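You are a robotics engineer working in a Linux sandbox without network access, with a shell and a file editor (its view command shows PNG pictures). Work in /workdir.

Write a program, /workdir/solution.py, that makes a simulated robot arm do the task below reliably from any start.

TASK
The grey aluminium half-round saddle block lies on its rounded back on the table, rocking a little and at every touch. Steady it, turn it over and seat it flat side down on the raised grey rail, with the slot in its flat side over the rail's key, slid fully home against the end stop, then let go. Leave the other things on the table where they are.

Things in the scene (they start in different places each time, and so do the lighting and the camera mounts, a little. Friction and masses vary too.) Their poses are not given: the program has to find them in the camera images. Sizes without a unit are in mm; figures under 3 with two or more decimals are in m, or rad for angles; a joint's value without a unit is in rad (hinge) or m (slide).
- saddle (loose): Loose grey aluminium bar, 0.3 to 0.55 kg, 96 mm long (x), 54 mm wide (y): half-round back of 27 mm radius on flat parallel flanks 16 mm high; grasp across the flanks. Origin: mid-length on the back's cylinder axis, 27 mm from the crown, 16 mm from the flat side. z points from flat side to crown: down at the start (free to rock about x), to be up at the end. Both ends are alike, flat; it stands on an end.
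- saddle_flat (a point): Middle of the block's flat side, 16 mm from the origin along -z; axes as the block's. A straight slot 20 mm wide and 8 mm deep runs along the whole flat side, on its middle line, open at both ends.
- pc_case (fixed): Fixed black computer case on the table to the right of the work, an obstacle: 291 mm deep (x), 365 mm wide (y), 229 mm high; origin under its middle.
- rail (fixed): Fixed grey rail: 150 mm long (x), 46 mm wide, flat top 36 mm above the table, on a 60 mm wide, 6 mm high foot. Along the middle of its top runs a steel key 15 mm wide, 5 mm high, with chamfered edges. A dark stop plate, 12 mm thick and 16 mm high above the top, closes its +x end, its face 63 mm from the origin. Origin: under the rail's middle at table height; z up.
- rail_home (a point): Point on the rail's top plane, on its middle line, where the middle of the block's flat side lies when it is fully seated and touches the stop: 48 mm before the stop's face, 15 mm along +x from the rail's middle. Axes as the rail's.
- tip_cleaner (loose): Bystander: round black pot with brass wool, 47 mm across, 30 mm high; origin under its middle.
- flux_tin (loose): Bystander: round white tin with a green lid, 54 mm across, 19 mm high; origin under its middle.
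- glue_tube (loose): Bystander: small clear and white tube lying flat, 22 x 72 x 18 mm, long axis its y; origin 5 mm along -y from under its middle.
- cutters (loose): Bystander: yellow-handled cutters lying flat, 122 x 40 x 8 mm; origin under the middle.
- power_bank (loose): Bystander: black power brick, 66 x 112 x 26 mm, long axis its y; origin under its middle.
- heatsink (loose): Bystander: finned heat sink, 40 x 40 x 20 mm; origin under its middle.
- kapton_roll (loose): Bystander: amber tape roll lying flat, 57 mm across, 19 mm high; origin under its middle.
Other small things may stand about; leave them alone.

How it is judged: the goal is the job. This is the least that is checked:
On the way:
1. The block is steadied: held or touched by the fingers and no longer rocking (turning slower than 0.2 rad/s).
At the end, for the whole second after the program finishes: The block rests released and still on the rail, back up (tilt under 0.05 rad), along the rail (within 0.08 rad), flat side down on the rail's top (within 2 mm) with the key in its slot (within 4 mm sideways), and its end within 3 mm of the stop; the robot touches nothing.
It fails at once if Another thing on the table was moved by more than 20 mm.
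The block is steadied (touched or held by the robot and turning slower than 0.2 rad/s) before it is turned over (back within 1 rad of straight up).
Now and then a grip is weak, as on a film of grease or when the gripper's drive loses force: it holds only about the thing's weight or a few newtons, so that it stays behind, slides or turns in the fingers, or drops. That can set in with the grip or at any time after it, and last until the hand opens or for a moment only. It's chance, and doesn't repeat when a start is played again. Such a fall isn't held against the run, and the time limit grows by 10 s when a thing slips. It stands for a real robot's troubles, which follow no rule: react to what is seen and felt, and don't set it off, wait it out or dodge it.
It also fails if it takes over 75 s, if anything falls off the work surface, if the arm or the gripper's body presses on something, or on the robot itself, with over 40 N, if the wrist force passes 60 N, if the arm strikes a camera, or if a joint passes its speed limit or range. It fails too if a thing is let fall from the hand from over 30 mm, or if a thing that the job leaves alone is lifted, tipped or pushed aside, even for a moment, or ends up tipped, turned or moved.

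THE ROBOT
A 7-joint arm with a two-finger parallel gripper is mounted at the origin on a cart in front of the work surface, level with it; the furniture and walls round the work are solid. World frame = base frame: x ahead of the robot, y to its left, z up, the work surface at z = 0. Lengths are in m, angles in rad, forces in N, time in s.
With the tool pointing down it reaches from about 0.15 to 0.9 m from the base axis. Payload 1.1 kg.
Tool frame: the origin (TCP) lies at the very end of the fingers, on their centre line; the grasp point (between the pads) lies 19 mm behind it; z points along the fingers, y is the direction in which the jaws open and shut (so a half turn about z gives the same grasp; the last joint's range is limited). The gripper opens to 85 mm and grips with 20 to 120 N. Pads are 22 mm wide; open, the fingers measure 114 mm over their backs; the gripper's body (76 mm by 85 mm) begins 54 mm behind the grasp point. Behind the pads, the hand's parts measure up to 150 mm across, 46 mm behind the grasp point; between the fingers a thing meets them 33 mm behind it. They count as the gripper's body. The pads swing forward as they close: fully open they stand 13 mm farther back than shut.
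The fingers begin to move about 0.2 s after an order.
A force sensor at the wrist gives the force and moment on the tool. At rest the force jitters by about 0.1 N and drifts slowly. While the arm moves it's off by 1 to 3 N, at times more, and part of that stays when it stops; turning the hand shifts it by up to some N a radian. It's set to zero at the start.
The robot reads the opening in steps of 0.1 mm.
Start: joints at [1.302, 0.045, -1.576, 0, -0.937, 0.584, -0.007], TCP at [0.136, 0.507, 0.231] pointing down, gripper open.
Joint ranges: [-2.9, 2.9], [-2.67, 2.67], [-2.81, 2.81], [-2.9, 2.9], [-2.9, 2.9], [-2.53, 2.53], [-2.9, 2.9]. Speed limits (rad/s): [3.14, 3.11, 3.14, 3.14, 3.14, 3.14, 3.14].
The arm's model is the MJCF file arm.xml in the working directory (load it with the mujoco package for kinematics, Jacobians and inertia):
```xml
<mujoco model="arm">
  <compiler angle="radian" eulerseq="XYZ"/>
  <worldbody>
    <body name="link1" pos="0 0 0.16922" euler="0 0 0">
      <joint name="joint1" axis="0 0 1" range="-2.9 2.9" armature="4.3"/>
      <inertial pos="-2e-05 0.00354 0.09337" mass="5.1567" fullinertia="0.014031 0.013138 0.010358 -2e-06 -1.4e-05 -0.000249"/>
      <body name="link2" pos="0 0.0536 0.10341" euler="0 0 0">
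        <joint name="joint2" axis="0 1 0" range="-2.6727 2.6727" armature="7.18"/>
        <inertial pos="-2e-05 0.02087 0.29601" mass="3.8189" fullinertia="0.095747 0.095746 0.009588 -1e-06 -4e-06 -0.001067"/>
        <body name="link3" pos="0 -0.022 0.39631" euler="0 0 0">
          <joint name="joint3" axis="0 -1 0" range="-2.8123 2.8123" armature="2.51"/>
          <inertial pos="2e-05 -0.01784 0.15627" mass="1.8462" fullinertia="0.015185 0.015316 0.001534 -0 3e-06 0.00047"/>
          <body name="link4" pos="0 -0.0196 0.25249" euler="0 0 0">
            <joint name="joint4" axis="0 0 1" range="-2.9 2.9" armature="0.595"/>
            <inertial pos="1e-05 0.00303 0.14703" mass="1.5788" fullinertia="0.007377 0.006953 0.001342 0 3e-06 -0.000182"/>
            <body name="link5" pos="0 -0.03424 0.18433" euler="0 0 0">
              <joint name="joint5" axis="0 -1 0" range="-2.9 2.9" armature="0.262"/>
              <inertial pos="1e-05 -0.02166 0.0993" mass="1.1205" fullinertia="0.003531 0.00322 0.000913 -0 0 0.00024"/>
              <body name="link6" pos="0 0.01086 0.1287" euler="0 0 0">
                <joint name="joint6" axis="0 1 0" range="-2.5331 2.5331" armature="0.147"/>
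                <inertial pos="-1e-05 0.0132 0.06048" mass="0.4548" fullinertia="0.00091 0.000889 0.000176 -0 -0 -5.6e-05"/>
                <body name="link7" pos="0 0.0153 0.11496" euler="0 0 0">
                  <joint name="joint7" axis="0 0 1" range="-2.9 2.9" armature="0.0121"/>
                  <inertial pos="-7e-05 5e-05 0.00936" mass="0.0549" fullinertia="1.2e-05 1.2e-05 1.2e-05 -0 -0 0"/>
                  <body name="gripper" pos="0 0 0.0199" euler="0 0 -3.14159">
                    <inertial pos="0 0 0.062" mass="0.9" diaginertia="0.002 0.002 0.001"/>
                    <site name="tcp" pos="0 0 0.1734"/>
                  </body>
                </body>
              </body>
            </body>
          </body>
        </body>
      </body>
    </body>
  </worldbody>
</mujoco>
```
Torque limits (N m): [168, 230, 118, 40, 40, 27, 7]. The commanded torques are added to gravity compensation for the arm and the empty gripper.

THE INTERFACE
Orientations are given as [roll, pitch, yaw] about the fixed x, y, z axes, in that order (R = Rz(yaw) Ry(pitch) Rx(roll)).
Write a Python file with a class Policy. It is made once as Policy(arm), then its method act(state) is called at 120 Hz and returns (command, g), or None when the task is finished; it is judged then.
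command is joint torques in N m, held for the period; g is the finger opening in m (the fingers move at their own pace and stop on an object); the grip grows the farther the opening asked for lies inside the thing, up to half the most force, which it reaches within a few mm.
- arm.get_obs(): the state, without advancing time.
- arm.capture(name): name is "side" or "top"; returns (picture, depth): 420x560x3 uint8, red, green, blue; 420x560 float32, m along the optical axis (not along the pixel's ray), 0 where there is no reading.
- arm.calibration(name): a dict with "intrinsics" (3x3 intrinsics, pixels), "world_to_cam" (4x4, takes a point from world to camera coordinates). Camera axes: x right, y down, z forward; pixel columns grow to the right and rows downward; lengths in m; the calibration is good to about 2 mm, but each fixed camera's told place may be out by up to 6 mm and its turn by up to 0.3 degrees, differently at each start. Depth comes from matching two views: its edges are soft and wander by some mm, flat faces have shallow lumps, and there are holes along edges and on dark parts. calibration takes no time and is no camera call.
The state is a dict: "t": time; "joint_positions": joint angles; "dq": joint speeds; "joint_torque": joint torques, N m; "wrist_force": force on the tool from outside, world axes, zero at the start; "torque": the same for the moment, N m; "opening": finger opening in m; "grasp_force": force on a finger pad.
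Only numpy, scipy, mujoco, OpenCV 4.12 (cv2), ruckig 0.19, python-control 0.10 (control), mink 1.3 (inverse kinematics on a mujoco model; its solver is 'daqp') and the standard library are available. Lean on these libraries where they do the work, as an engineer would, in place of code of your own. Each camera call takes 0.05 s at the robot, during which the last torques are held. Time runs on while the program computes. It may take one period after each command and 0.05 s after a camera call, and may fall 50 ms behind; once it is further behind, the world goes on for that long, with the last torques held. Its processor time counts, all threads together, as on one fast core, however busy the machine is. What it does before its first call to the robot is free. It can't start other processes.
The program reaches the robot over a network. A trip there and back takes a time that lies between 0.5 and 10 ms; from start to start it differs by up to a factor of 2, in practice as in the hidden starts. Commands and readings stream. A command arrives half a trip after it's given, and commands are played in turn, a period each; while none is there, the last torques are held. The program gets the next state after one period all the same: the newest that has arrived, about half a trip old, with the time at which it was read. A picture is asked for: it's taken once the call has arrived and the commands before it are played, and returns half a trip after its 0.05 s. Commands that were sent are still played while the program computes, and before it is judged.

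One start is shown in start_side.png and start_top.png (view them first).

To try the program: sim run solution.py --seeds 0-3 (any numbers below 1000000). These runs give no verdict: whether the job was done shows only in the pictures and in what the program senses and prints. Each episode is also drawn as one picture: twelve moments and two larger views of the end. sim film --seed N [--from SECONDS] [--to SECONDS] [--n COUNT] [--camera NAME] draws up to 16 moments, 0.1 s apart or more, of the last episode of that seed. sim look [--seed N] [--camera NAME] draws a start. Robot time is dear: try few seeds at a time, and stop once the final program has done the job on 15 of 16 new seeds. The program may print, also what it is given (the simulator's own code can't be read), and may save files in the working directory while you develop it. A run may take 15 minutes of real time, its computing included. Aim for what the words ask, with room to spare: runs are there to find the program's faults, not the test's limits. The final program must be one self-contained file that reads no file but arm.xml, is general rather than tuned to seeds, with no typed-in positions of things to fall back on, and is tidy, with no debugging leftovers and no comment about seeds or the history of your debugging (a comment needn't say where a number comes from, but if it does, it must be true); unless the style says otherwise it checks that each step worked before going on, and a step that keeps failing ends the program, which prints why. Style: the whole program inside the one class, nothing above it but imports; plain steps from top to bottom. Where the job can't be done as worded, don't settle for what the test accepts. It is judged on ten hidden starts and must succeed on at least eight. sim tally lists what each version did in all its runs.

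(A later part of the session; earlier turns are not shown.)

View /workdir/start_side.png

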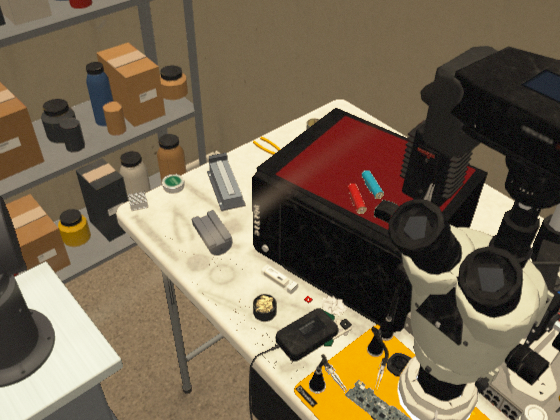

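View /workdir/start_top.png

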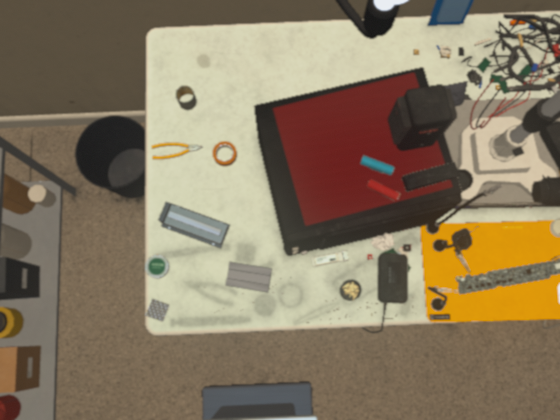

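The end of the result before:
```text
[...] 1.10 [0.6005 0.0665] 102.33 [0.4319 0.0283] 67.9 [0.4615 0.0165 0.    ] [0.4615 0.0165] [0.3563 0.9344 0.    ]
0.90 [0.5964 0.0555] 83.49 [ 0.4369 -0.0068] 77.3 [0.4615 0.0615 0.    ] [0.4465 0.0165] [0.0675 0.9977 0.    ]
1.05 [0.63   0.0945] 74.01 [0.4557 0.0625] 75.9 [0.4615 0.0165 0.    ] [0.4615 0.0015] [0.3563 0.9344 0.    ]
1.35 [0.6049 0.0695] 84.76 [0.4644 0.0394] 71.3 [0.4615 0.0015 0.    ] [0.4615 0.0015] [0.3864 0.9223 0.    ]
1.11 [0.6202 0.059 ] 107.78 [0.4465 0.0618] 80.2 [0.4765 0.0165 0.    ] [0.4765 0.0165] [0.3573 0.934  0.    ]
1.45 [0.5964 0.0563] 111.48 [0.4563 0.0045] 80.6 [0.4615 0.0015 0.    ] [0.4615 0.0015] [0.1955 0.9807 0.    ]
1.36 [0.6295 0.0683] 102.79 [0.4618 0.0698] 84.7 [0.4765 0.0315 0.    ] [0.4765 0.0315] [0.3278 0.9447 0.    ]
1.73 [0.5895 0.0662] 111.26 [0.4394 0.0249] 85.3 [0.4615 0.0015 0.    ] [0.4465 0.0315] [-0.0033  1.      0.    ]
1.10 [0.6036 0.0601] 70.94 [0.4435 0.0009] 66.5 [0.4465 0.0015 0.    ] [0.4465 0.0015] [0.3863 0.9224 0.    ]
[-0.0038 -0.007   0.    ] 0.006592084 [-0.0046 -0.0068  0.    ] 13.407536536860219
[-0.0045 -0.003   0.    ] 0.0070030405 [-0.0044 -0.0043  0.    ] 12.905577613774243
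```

View /workdir/pics/h.png

View /workdir/pics/o.png

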